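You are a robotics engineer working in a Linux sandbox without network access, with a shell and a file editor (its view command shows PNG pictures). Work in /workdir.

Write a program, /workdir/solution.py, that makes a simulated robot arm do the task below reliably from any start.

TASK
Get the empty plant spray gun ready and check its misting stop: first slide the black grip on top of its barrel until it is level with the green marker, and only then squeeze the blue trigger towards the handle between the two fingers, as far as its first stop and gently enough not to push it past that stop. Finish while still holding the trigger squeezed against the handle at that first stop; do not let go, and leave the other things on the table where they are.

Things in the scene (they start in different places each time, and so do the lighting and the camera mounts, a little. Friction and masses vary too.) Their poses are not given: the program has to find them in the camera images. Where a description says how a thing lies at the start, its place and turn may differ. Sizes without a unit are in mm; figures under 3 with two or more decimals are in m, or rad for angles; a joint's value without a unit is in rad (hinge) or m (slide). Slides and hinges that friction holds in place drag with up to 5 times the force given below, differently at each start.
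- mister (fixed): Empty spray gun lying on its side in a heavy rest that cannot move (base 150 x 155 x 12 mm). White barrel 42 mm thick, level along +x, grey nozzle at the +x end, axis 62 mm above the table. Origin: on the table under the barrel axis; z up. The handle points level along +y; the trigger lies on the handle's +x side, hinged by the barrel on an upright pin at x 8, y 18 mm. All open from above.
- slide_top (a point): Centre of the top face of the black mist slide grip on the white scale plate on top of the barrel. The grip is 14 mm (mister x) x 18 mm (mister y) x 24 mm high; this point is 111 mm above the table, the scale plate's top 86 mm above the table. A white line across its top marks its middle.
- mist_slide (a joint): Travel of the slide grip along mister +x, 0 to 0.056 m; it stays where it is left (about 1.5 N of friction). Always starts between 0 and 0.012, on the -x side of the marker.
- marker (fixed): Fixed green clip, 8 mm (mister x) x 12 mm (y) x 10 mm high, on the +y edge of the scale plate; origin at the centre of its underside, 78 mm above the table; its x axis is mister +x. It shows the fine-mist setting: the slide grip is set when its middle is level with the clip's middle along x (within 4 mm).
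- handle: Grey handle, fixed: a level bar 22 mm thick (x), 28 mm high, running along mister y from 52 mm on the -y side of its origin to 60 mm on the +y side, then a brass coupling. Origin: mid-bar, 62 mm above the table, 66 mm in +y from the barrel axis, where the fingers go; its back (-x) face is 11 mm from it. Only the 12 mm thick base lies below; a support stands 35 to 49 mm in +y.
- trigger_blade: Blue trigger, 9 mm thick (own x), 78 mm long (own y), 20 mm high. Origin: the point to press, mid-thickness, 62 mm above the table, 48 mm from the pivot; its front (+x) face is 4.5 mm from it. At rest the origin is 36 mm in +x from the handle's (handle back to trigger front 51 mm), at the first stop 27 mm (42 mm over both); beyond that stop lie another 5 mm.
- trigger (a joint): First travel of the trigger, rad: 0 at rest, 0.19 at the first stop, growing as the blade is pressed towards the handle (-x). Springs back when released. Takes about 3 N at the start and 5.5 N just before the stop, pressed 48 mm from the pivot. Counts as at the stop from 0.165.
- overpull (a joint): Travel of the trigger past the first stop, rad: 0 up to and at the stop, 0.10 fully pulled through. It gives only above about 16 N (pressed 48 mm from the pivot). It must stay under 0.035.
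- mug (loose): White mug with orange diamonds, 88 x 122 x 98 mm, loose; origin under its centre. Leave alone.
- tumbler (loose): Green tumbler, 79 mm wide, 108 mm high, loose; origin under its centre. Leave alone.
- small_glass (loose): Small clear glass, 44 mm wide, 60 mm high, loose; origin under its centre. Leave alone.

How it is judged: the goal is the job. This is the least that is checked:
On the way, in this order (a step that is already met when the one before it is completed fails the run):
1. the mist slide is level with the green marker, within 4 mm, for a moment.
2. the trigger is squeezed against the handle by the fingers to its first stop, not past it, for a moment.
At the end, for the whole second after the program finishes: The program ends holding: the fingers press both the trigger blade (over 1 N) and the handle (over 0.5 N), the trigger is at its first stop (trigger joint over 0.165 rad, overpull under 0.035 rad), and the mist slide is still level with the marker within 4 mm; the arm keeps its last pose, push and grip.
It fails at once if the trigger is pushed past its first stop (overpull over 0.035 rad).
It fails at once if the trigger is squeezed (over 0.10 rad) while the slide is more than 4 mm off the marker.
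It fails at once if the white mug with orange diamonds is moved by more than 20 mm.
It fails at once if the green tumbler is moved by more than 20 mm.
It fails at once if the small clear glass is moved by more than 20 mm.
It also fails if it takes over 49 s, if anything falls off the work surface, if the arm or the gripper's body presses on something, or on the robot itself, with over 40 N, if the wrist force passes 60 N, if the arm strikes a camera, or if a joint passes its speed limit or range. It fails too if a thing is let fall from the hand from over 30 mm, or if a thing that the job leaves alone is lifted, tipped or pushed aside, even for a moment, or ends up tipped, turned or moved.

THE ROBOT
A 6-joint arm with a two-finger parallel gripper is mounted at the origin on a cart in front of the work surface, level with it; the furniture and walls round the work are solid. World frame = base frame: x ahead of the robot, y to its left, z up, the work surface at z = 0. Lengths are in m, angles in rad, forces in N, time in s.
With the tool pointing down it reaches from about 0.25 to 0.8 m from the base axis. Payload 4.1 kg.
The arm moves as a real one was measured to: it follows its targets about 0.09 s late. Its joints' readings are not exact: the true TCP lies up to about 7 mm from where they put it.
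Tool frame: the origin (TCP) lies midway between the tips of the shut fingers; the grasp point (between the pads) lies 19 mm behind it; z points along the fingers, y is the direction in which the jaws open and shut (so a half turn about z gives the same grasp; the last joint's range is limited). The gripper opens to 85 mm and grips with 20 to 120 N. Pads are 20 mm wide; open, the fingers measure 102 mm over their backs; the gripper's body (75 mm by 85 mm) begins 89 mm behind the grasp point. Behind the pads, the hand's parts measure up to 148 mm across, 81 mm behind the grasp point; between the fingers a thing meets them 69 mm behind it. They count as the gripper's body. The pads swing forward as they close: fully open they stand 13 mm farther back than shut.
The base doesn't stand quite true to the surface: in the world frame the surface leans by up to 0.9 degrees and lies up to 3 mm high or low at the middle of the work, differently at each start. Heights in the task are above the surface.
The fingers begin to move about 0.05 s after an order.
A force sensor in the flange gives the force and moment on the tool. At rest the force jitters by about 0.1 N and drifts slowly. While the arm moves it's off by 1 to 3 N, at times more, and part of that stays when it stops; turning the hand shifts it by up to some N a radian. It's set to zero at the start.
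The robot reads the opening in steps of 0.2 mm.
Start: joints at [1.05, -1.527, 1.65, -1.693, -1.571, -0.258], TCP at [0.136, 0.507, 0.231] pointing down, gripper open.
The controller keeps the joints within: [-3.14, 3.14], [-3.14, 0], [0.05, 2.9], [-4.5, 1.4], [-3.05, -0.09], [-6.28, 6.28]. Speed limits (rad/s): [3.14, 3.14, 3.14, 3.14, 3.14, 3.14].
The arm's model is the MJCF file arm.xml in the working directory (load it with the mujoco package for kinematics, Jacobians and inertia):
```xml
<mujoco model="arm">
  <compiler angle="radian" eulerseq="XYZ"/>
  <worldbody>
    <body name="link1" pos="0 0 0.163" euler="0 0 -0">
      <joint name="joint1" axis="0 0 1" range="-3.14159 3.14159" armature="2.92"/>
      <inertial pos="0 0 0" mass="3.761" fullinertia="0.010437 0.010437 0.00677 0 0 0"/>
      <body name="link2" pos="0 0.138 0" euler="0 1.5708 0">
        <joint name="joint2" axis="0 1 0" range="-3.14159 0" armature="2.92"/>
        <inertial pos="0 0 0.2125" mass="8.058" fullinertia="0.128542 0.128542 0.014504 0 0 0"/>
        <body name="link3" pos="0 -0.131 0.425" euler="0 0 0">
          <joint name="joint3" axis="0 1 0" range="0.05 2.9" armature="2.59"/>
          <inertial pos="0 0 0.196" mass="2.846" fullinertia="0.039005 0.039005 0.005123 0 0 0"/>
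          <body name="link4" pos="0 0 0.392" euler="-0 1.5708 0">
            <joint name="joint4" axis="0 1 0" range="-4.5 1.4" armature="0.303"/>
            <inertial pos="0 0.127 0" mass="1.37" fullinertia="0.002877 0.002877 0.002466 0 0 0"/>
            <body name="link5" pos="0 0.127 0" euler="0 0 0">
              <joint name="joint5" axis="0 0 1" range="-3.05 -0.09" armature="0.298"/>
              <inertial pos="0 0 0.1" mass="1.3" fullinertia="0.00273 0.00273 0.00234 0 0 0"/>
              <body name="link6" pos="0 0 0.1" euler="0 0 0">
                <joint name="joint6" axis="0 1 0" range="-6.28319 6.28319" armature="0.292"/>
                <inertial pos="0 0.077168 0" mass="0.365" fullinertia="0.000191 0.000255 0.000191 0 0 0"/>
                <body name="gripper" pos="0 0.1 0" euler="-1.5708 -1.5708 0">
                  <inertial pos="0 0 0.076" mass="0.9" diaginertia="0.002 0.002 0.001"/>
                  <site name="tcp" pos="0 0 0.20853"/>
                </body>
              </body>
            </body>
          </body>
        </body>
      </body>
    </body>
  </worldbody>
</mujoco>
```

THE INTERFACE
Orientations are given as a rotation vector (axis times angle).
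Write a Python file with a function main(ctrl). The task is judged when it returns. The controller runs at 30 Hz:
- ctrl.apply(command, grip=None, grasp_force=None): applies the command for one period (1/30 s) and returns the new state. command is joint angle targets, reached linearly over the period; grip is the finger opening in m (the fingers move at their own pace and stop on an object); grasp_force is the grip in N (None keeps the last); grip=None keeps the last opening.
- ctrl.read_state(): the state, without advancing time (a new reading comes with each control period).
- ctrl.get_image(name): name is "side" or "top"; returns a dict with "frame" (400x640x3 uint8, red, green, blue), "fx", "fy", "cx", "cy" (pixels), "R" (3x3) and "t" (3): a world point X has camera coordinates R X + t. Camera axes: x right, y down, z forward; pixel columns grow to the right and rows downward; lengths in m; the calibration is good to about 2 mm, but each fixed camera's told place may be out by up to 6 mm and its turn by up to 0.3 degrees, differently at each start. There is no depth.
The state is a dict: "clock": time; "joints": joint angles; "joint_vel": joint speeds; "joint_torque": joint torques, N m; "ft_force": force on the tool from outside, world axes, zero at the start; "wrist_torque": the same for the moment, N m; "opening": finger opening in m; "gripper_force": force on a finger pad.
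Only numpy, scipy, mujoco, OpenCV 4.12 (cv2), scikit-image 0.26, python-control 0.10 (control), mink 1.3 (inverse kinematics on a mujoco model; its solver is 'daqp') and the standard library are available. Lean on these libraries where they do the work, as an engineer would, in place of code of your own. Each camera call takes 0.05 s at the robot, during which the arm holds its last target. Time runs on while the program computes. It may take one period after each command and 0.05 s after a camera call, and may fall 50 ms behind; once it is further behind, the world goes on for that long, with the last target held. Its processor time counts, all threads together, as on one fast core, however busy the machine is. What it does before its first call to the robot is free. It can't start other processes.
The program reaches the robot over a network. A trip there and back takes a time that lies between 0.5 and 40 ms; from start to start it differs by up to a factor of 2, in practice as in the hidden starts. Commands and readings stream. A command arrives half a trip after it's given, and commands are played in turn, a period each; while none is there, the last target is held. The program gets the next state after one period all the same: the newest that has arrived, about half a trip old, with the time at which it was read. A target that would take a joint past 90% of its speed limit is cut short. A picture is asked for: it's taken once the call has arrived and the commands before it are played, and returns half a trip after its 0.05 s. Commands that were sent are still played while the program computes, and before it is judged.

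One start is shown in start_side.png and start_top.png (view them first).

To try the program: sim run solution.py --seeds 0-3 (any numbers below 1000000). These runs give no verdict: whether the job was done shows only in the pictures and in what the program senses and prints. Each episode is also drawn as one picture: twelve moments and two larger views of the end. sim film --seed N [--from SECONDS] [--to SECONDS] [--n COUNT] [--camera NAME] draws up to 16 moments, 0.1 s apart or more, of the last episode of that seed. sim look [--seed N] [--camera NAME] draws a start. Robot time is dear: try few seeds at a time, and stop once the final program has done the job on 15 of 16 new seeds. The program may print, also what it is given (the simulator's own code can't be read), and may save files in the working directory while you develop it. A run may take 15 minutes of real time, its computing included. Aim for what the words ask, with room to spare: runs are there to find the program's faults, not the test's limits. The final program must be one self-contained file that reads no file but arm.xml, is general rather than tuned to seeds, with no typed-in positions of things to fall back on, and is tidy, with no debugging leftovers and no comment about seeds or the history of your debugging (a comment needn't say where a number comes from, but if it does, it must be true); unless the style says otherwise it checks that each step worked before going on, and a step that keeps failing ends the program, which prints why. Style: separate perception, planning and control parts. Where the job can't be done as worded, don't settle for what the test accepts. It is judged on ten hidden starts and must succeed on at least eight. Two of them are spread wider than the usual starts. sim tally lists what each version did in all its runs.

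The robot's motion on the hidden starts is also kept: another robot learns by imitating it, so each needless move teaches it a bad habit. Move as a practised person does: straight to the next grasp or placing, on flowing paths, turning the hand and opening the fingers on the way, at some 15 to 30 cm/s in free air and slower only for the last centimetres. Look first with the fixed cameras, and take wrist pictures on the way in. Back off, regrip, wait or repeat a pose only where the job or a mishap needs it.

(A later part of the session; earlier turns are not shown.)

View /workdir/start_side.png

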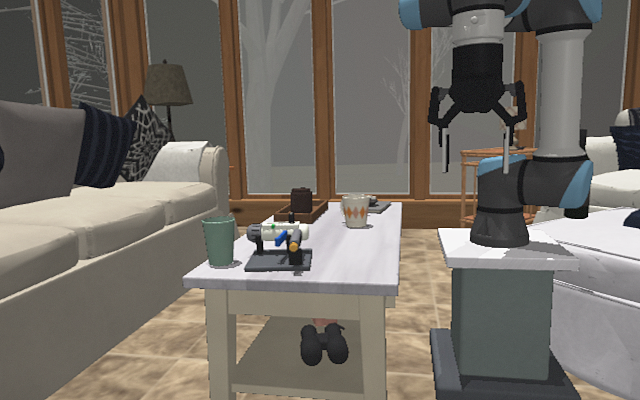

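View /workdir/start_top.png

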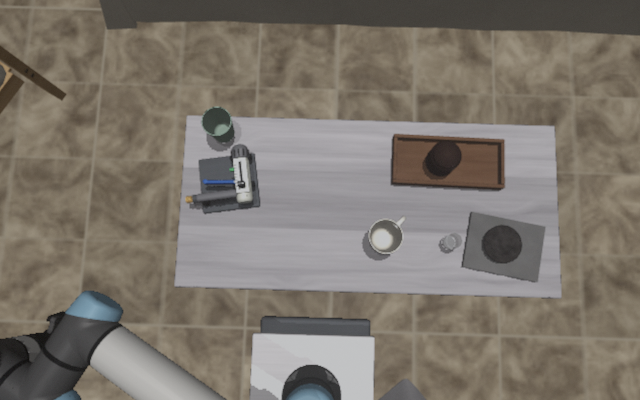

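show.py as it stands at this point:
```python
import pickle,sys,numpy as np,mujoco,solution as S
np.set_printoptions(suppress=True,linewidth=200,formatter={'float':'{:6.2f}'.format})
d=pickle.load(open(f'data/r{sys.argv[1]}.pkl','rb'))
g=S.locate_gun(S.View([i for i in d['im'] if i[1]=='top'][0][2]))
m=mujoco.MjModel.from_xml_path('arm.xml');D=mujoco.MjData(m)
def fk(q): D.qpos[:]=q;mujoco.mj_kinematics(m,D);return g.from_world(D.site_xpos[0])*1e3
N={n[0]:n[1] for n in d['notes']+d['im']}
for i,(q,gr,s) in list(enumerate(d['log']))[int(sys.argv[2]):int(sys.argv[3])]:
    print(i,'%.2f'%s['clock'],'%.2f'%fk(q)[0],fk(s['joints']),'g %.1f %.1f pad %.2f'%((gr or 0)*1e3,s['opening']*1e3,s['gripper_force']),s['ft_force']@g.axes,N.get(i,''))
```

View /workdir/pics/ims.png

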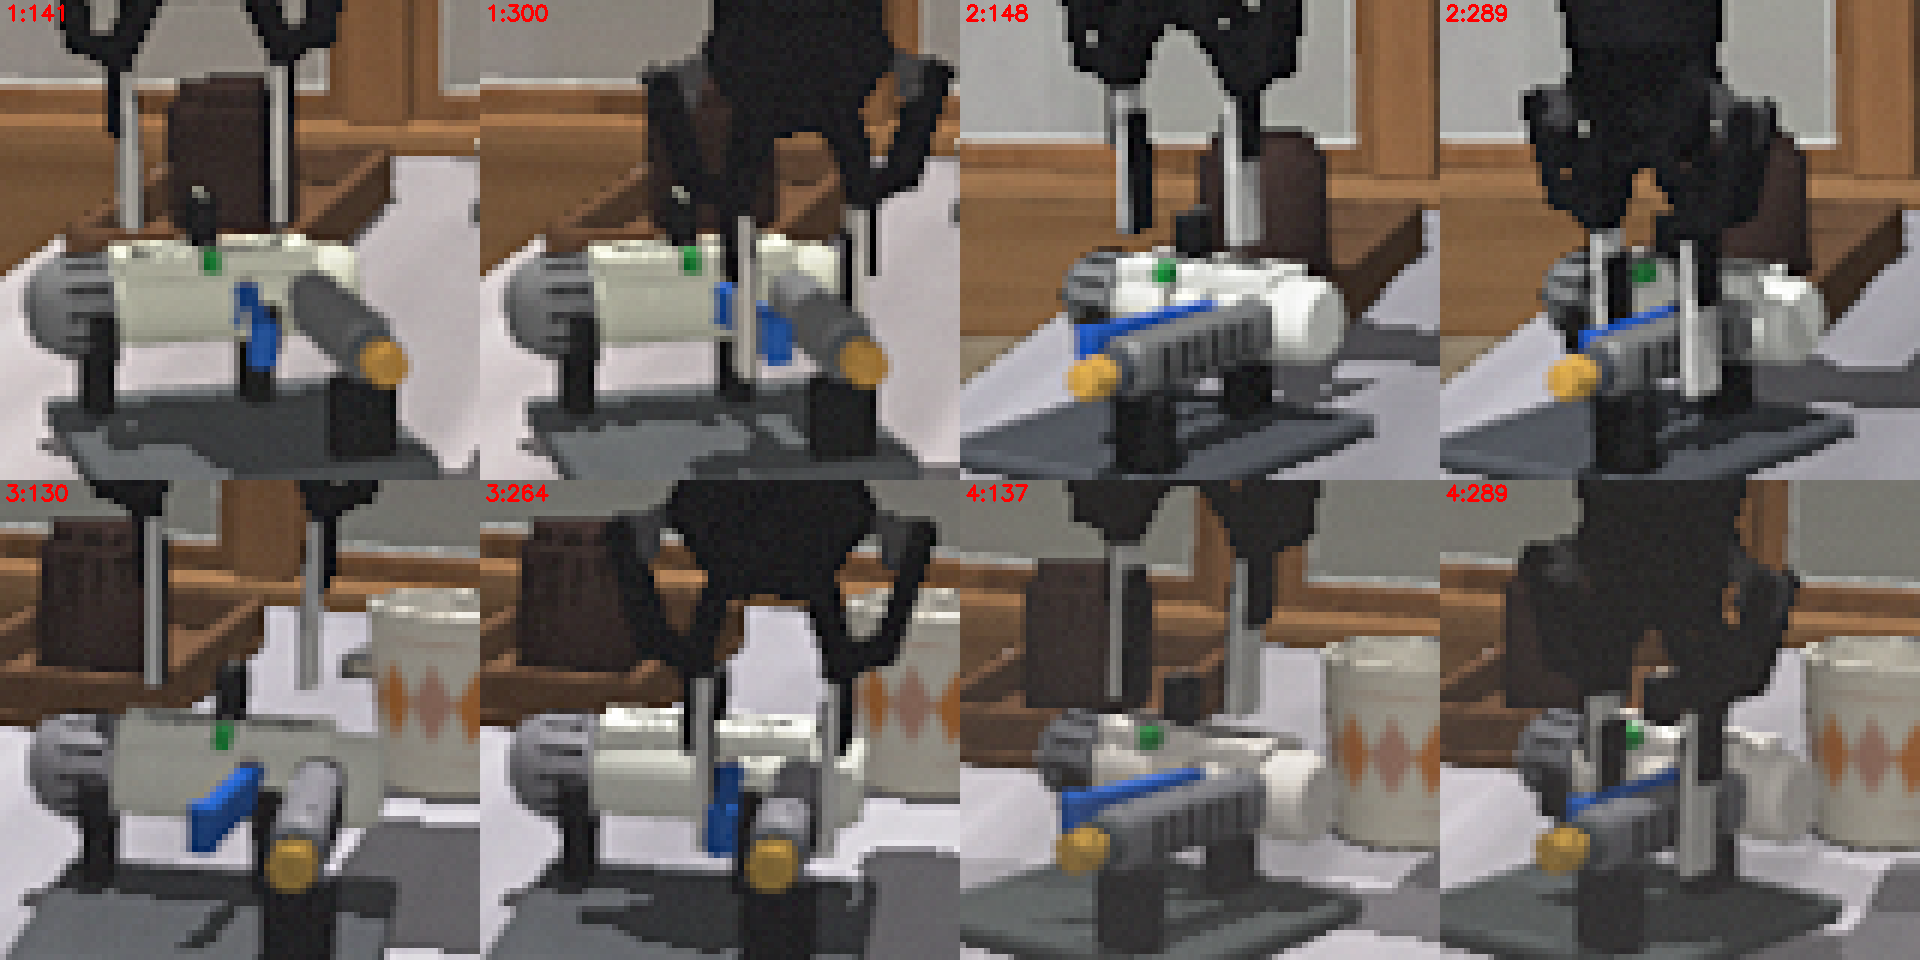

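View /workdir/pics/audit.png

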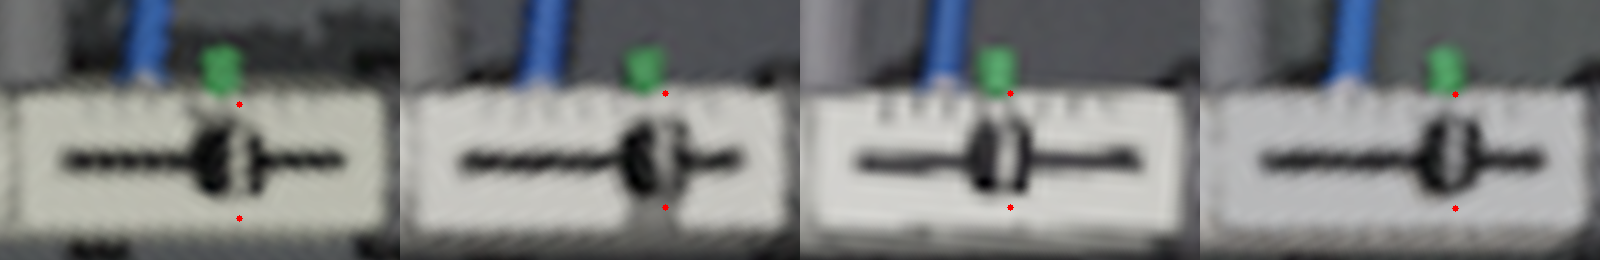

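```bash
cd /workdir; python show.py 4 183 262 | cut -c1-110; sim tally
```

```text
183 6.38 -6.42 [ -6.45  66.98  42.96] g 67.0 70.1 pad 0.00 [  0.45   0.37   0.85] 
184 6.42 -6.42 [ -6.44  66.99  42.98] g 65.5 68.6 pad 0.00 [  0.35   0.11   0.91] 
185 6.45 -6.42 [ -6.43  67.00  42.98] g 64.0 67.3 pad 0.00 [  0.31   0.56   0.81] 
186 6.48 -6.42 [ -6.43  67.00  42.98] g 62.5 65.7 pad 0.00 [  0.02   0.35   0.65] 
187 6.52 -6.42 [ -6.42  67.00  43.00] g 61.0 64.2 pad 0.00 [ -0.00   0.51   0.87] 
188 6.55 -6.42 [ -6.42  67.00  43.00] g 59.5 62.7 pad 0.00 [  0.24   0.11   0.66] 
189 6.58 -6.42 [ -6.34  67.01  43.03] g 58.0 61.2 pad 1.21 [  2.50   0.36   1.43] 
190 6.62 -6.38 [ -6.09  67.08  43.19] g 56.5 59.7 pad 1.34 [  2.89   1.08   2.64] 
191 6.65 -6.33 [ -5.92  67.15  43.31] g 55.0 58.1 pad 1.42 [  3.29   1.14   3.60] 
192 6.68 -6.27 [ -5.81  67.17  43.40] g 53.5 56.8 pad 1.49 [  3.15   1.01   3.60] 
193 6.72 -6.21 [ -5.73  67.18  43.46] g 52.0 55.3 pad 1.56 [  3.50   0.80   3.08] 
194 6.75 -6.15 [ -5.63  67.19  43.53] g 50.6 53.7 pad 1.63 [  3.79   1.16   3.51] 
195 6.78 -6.08 [ -5.55  67.20  43.60] g 49.2 52.2 pad 1.70 [  3.65   1.14   3.96] 
196 6.82 -6.02 [ -5.46  67.21  43.67] g 48.1 50.7 pad 1.76 [  4.00   1.18   3.60] 
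197 6.85 -5.95 [ -5.37  67.23  43.74] g 47.3 49.3 pad 1.83 [  4.02   1.46   4.36] 
198 6.88 -5.88 [ -5.29  67.24  43.81] g 46.6 48.3 pad 1.89 [  4.48   1.14   4.15] 
199 6.92 -5.80 [ -5.21  67.27  43.88] g 46.0 47.5 pad 1.97 [  4.45   0.90   4.30] 
200 6.95 -5.72 [ -5.11  67.28  43.95] g 45.6 46.6 pad 2.15 [  4.97   1.18   4.61] 
201 6.98 -5.63 [ -4.98  67.29  44.04] g 45.3 46.1 pad 2.36 [  5.58   0.89   4.54] 
202 7.02 -5.53 [ -4.96  67.30  44.10] g 45.0 45.8 pad 4.30 [  2.60   0.44   6.50] 
203 7.05 -5.49 [ -5.04  67.31  44.15] g 44.7 45.5 pad 5.67 [  0.36   0.16   8.27] 
204 7.08 -5.48 [ -5.11  67.32  44.20] g 44.6 45.1 pad 6.67 [ -0.85  -0.20   8.58] 
205 7.12 -5.50 [ -5.19  67.32  44.24] g 44.6 45.0 pad 7.22 [ -1.86  -0.38   8.17] 
206 7.15 -5.53 [ -5.28  67.31  44.29] g 44.6 44.8 pad 7.29 [ -1.46   0.07   6.75] 
207 7.18 -5.56 [ -5.33  67.30  44.32] g 44.5 44.8 pad 6.65 [  0.11   1.26   3.14] 
208 7.22 -5.56 [ -5.36  67.30  44.35] g 44.4 44.8 pad 6.05 [  1.02   1.81   0.31] 
209 7.25 -5.54 [ -5.41  67.30  44.39] g 44.3 44.6 pad 5.99 [  1.31   2.43  -0.84] 
210 7.28 -5.52 [ -5.45  67.31  44.40] g 44.2 44.4 pad 6.12 [  1.45   2.41  -1.17] 
211 7.32 -5.50 [ -5.47  67.34  44.41] g 44.1 44.4 pad 6.43 [  0.45   2.00   0.33] 
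212 7.35 -5.49 [ -5.50  67.35  44.41] g 44.0 44.3 pad 6.95 [ -0.31   1.70   1.70] 
213 7.38 -5.50 [ -5.52  67.37  44.41] g 43.9 44.3 pad 7.51 [ -1.40   1.09   2.95] 
214 7.42 -5.52 [ -5.55  67.39  44.41] g 43.8 44.1 pad 7.98 [ -2.11   0.71   4.16] 
215 7.45 -5.56 [ -5.59  67.39  44.42] g 43.7 44.1 pad 8.22 [ -2.74   0.16   4.61] 
216 7.48 -5.61 [ -5.63  67.40  44.44] g 43.6 43.9 pad 8.30 [ -2.73   0.03   4.48] 
217 7.52 -5.66 [ -5.68  67.39  44.47] g 43.5 43.9 pad 8.22 [ -2.82   0.18   2.99] 
218 7.55 -5.71 [ -5.73  67.39  44.49] g 43.4 43.8 pad 8.07 [ -1.98   0.95   1.98] 
219 7.58 -5.75 [ -5.79  67.40  44.52] g 43.4 43.8 pad 7.90 [ -1.75   1.32   0.50] 
220 7.62 -5.78 [ -5.84  67.40  44.54] g 43.3 43.6 pad 7.83 [ -1.29   1.24   0.13] 
221 7.65 -5.81 [ -5.89  67.40  44.55] g 43.2 43.6 pad 7.86 [ -1.25   1.49   0.03] 
222 7.68 -5.83 [ -5.93  67.40  44.56] g 43.1 43.4 pad 8.01 [ -1.30   1.05   0.19] 
223 7.72 -5.86 [ -5.97  67.40  44.56] g 43.0 43.4 pad 8.21 [ -2.17   0.80   1.26] 
224 7.75 -5.90 [ -5.99  67.41  44.57] g 42.9 43.3 pad 8.44 [ -2.13   0.69   1.73] 
225 7.78 -5.94 [ -6.02  67.41  44.58] g 42.8 43.3 pad 8.61 [ -2.59   0.49   2.61] 
226 7.82 -5.98 [ -6.06  67.41  44.59] g 42.8 43.1 pad 8.72 [ -2.10   0.49   2.88] 
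227 7.85 -6.02 [ -6.11  67.42  44.60] g 42.7 43.1 pad 8.73 [ -2.33   0.52   2.42] 
228 7.88 -6.07 [ -6.15  67.41  44.62] g 42.6 42.9 pad 8.68 [ -1.65   0.57   1.91] 
229 7.92 -6.10 [ -6.20  67.42  44.64] g 42.5 42.9 pad 8.59 [ -2.19   0.72   1.19] 
230 7.95 -6.14 [ -6.24  67.42  44.65] g 42.5 42.8 pad 8.54 [ -2.04   1.26   0.67] 
231 7.98 -6.18 [ -6.27  67.42  44.67] g 42.4 42.8 pad 8.53 [ -1.85   1.38   0.76] 
232 8.02 -6.21 [ -6.32  67.42  44.67] g 42.3 42.6 pad 8.59 [ -1.85   0.69   0.79] 
233 8.05 -6.25 [ -6.35  67.42  44.68] g 42.2 42.6 pad 8.68 [ -1.69   0.91   0.94] 
234 8.08 -6.28 [ -6.38  67.43  44.69] g 42.2 42.4 pad 9.03 [ -1.87   0.60   1.34] 
235 8.12 -6.31 [ -6.40  67.43  44.71] g 42.1 42.4 pad 9.83 [ -1.80   0.52   1.23] 
236 8.15 -6.35 [ -6.41  67.43  44.72] g 42.0 42.4 pad 10.59 [ -1.86   0.44   1.23] 
237 8.18 -6.38 [ -6.44  67.43  44.73] g 42.0 42.2 pad 11.27 [ -1.41   0.60   0.84] 
238 8.22 -6.41 [ -6.44  67.44  44.74] g 42.0 42.2 pad 11.74 [ -1.47   0.84   0.60] 
239 8.25 -6.43 [ -6.46  67.43  44.74] g 42.0 42.2 pad 12.05 [ -0.68   0.72   0.38] 
240 8.28 -6.45 [ -6.47  67.43  44.75] g 42.0 42.2 pad 12.15 [ -0.70   0.73   0.37] 
241 8.32 -6.46 [ -6.48  67.43  44.74] g 42.0 42.2 pad 12.15 [ -0.43   1.28  -0.57] 
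242 8.35 -6.47 [ -6.48  67.44  44.75] g 42.0 42.2 pad 12.13 [ -0.33   0.58  -0.27] 
243 8.38 -6.48 [ -6.48  67.44  44.75] g 42.1 42.2 pad 12.14 [  0.32   0.65  -0.01] 
244 8.42 -6.47 [ -6.48  67.44  44.74] g 42.1 42.2 pad 12.18 [ -0.36   0.47   0.60] 
245 8.45 -6.48 [ -6.48  67.44  44.74] g 42.1 42.2 pad 12.23 [ -0.39   0.54   0.88] 
246 8.48 -6.49 [ -6.47  67.44  44.74] g 42.1 42.2 pad 12.26 [ -0.80  -0.05   1.30] 
247 8.52 -6.51 [ -6.47  67.44  44.74] g 42.1 42.2 pad 12.26 [ -0.86   0.32   1.39] 
248 8.55 -6.52 [ -6.48  67.44  44.74] g 42.2 42.2 pad 12.22 [ -0.30   0.33   1.04] 
249 8.58 -6.53 [ -6.48  67.44  44.74] g 42.2 42.2 pad 12.15 [ -0.23   0.44   0.84] 
250 8.62 -6.53 [ -6.49  67.44  44.74] g 42.2 42.2 pad 12.07 [  0.33   0.59   0.52] 
251 8.65 -6.53 [ -6.49  67.44  44.74] g 42.2 42.2 pad 12.03 [  0.39   0.71   0.06] 
252 8.68 -6.52 [ -6.49  67.43  44.74] g 42.2 42.2 pad 11.84 [  0.30   0.68   0.32] 
253 8.72 -6.52 [ -6.48  67.44  44.74] g 42.3 42.2 pad 11.53 [  0.19   0.70  -0.20] 
254 8.75 -6.52 [ -6.48  67.44  44.73] g 42.3 42.2 pad 11.23 [  0.35   0.87  -0.03] 
255 8.78 -6.51 [ -6.47  67.44  44.73] g 42.3 42.2 pad 11.00 [  0.29   0.61   0.50] 
256 8.82 -6.51 [ -6.47  67.45  44.73] g 42.3 42.2 pad 10.89 [  0.16   0.18   0.61] 
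257 8.85 -6.51 [ -6.47  67.44  44.72] g 42.3 42.2 pad 10.85 [ -0.19   0.31   1.03] 
258 8.88 -6.51 [ -6.47  67.45  44.72] g 42.3 42.2 pad 10.87 [ -0.23   0.10   1.35] 
259 8.92 -6.51 [ -6.47  67.45  44.72] g 0.0 42.2 pad 10.87 [ -0.27   0.40   1.14] end
260 8.95 -6.51 [ -6.47  67.45  44.72] g 0.0 42.2 pad 10.85 [ -0.15   0.07   1.35] 
261 8.98 -6.51 [ -6.47  67.45  44.72] g 0.0 42.2 pad 10.84 [ -0.28  -0.20   0.78] 
version 1, grab.py: 2 runs, on seeds 0-1; peak wrist force 0 N, highest fall 0 mm, largest shift of a thing to be left alone 0 mm
version 2, grab.py: 10 runs, on seeds 2-11; peak wrist force 0 N, highest fall 0 mm, largest shift of a thing to be left alone 0 mm
version 3, dev.py: 1 runs, on seeds 0; peak wrist force 18 N, highest fall 0 mm, largest shift of a thing to be left alone 0 mm
version 4, dev.py: 4 runs, on seeds 1-4; peak wrist force 14 N, highest fall 0 mm, largest shift of a thing to be left alone 0 mm
The program as it stands hasn't run.
```

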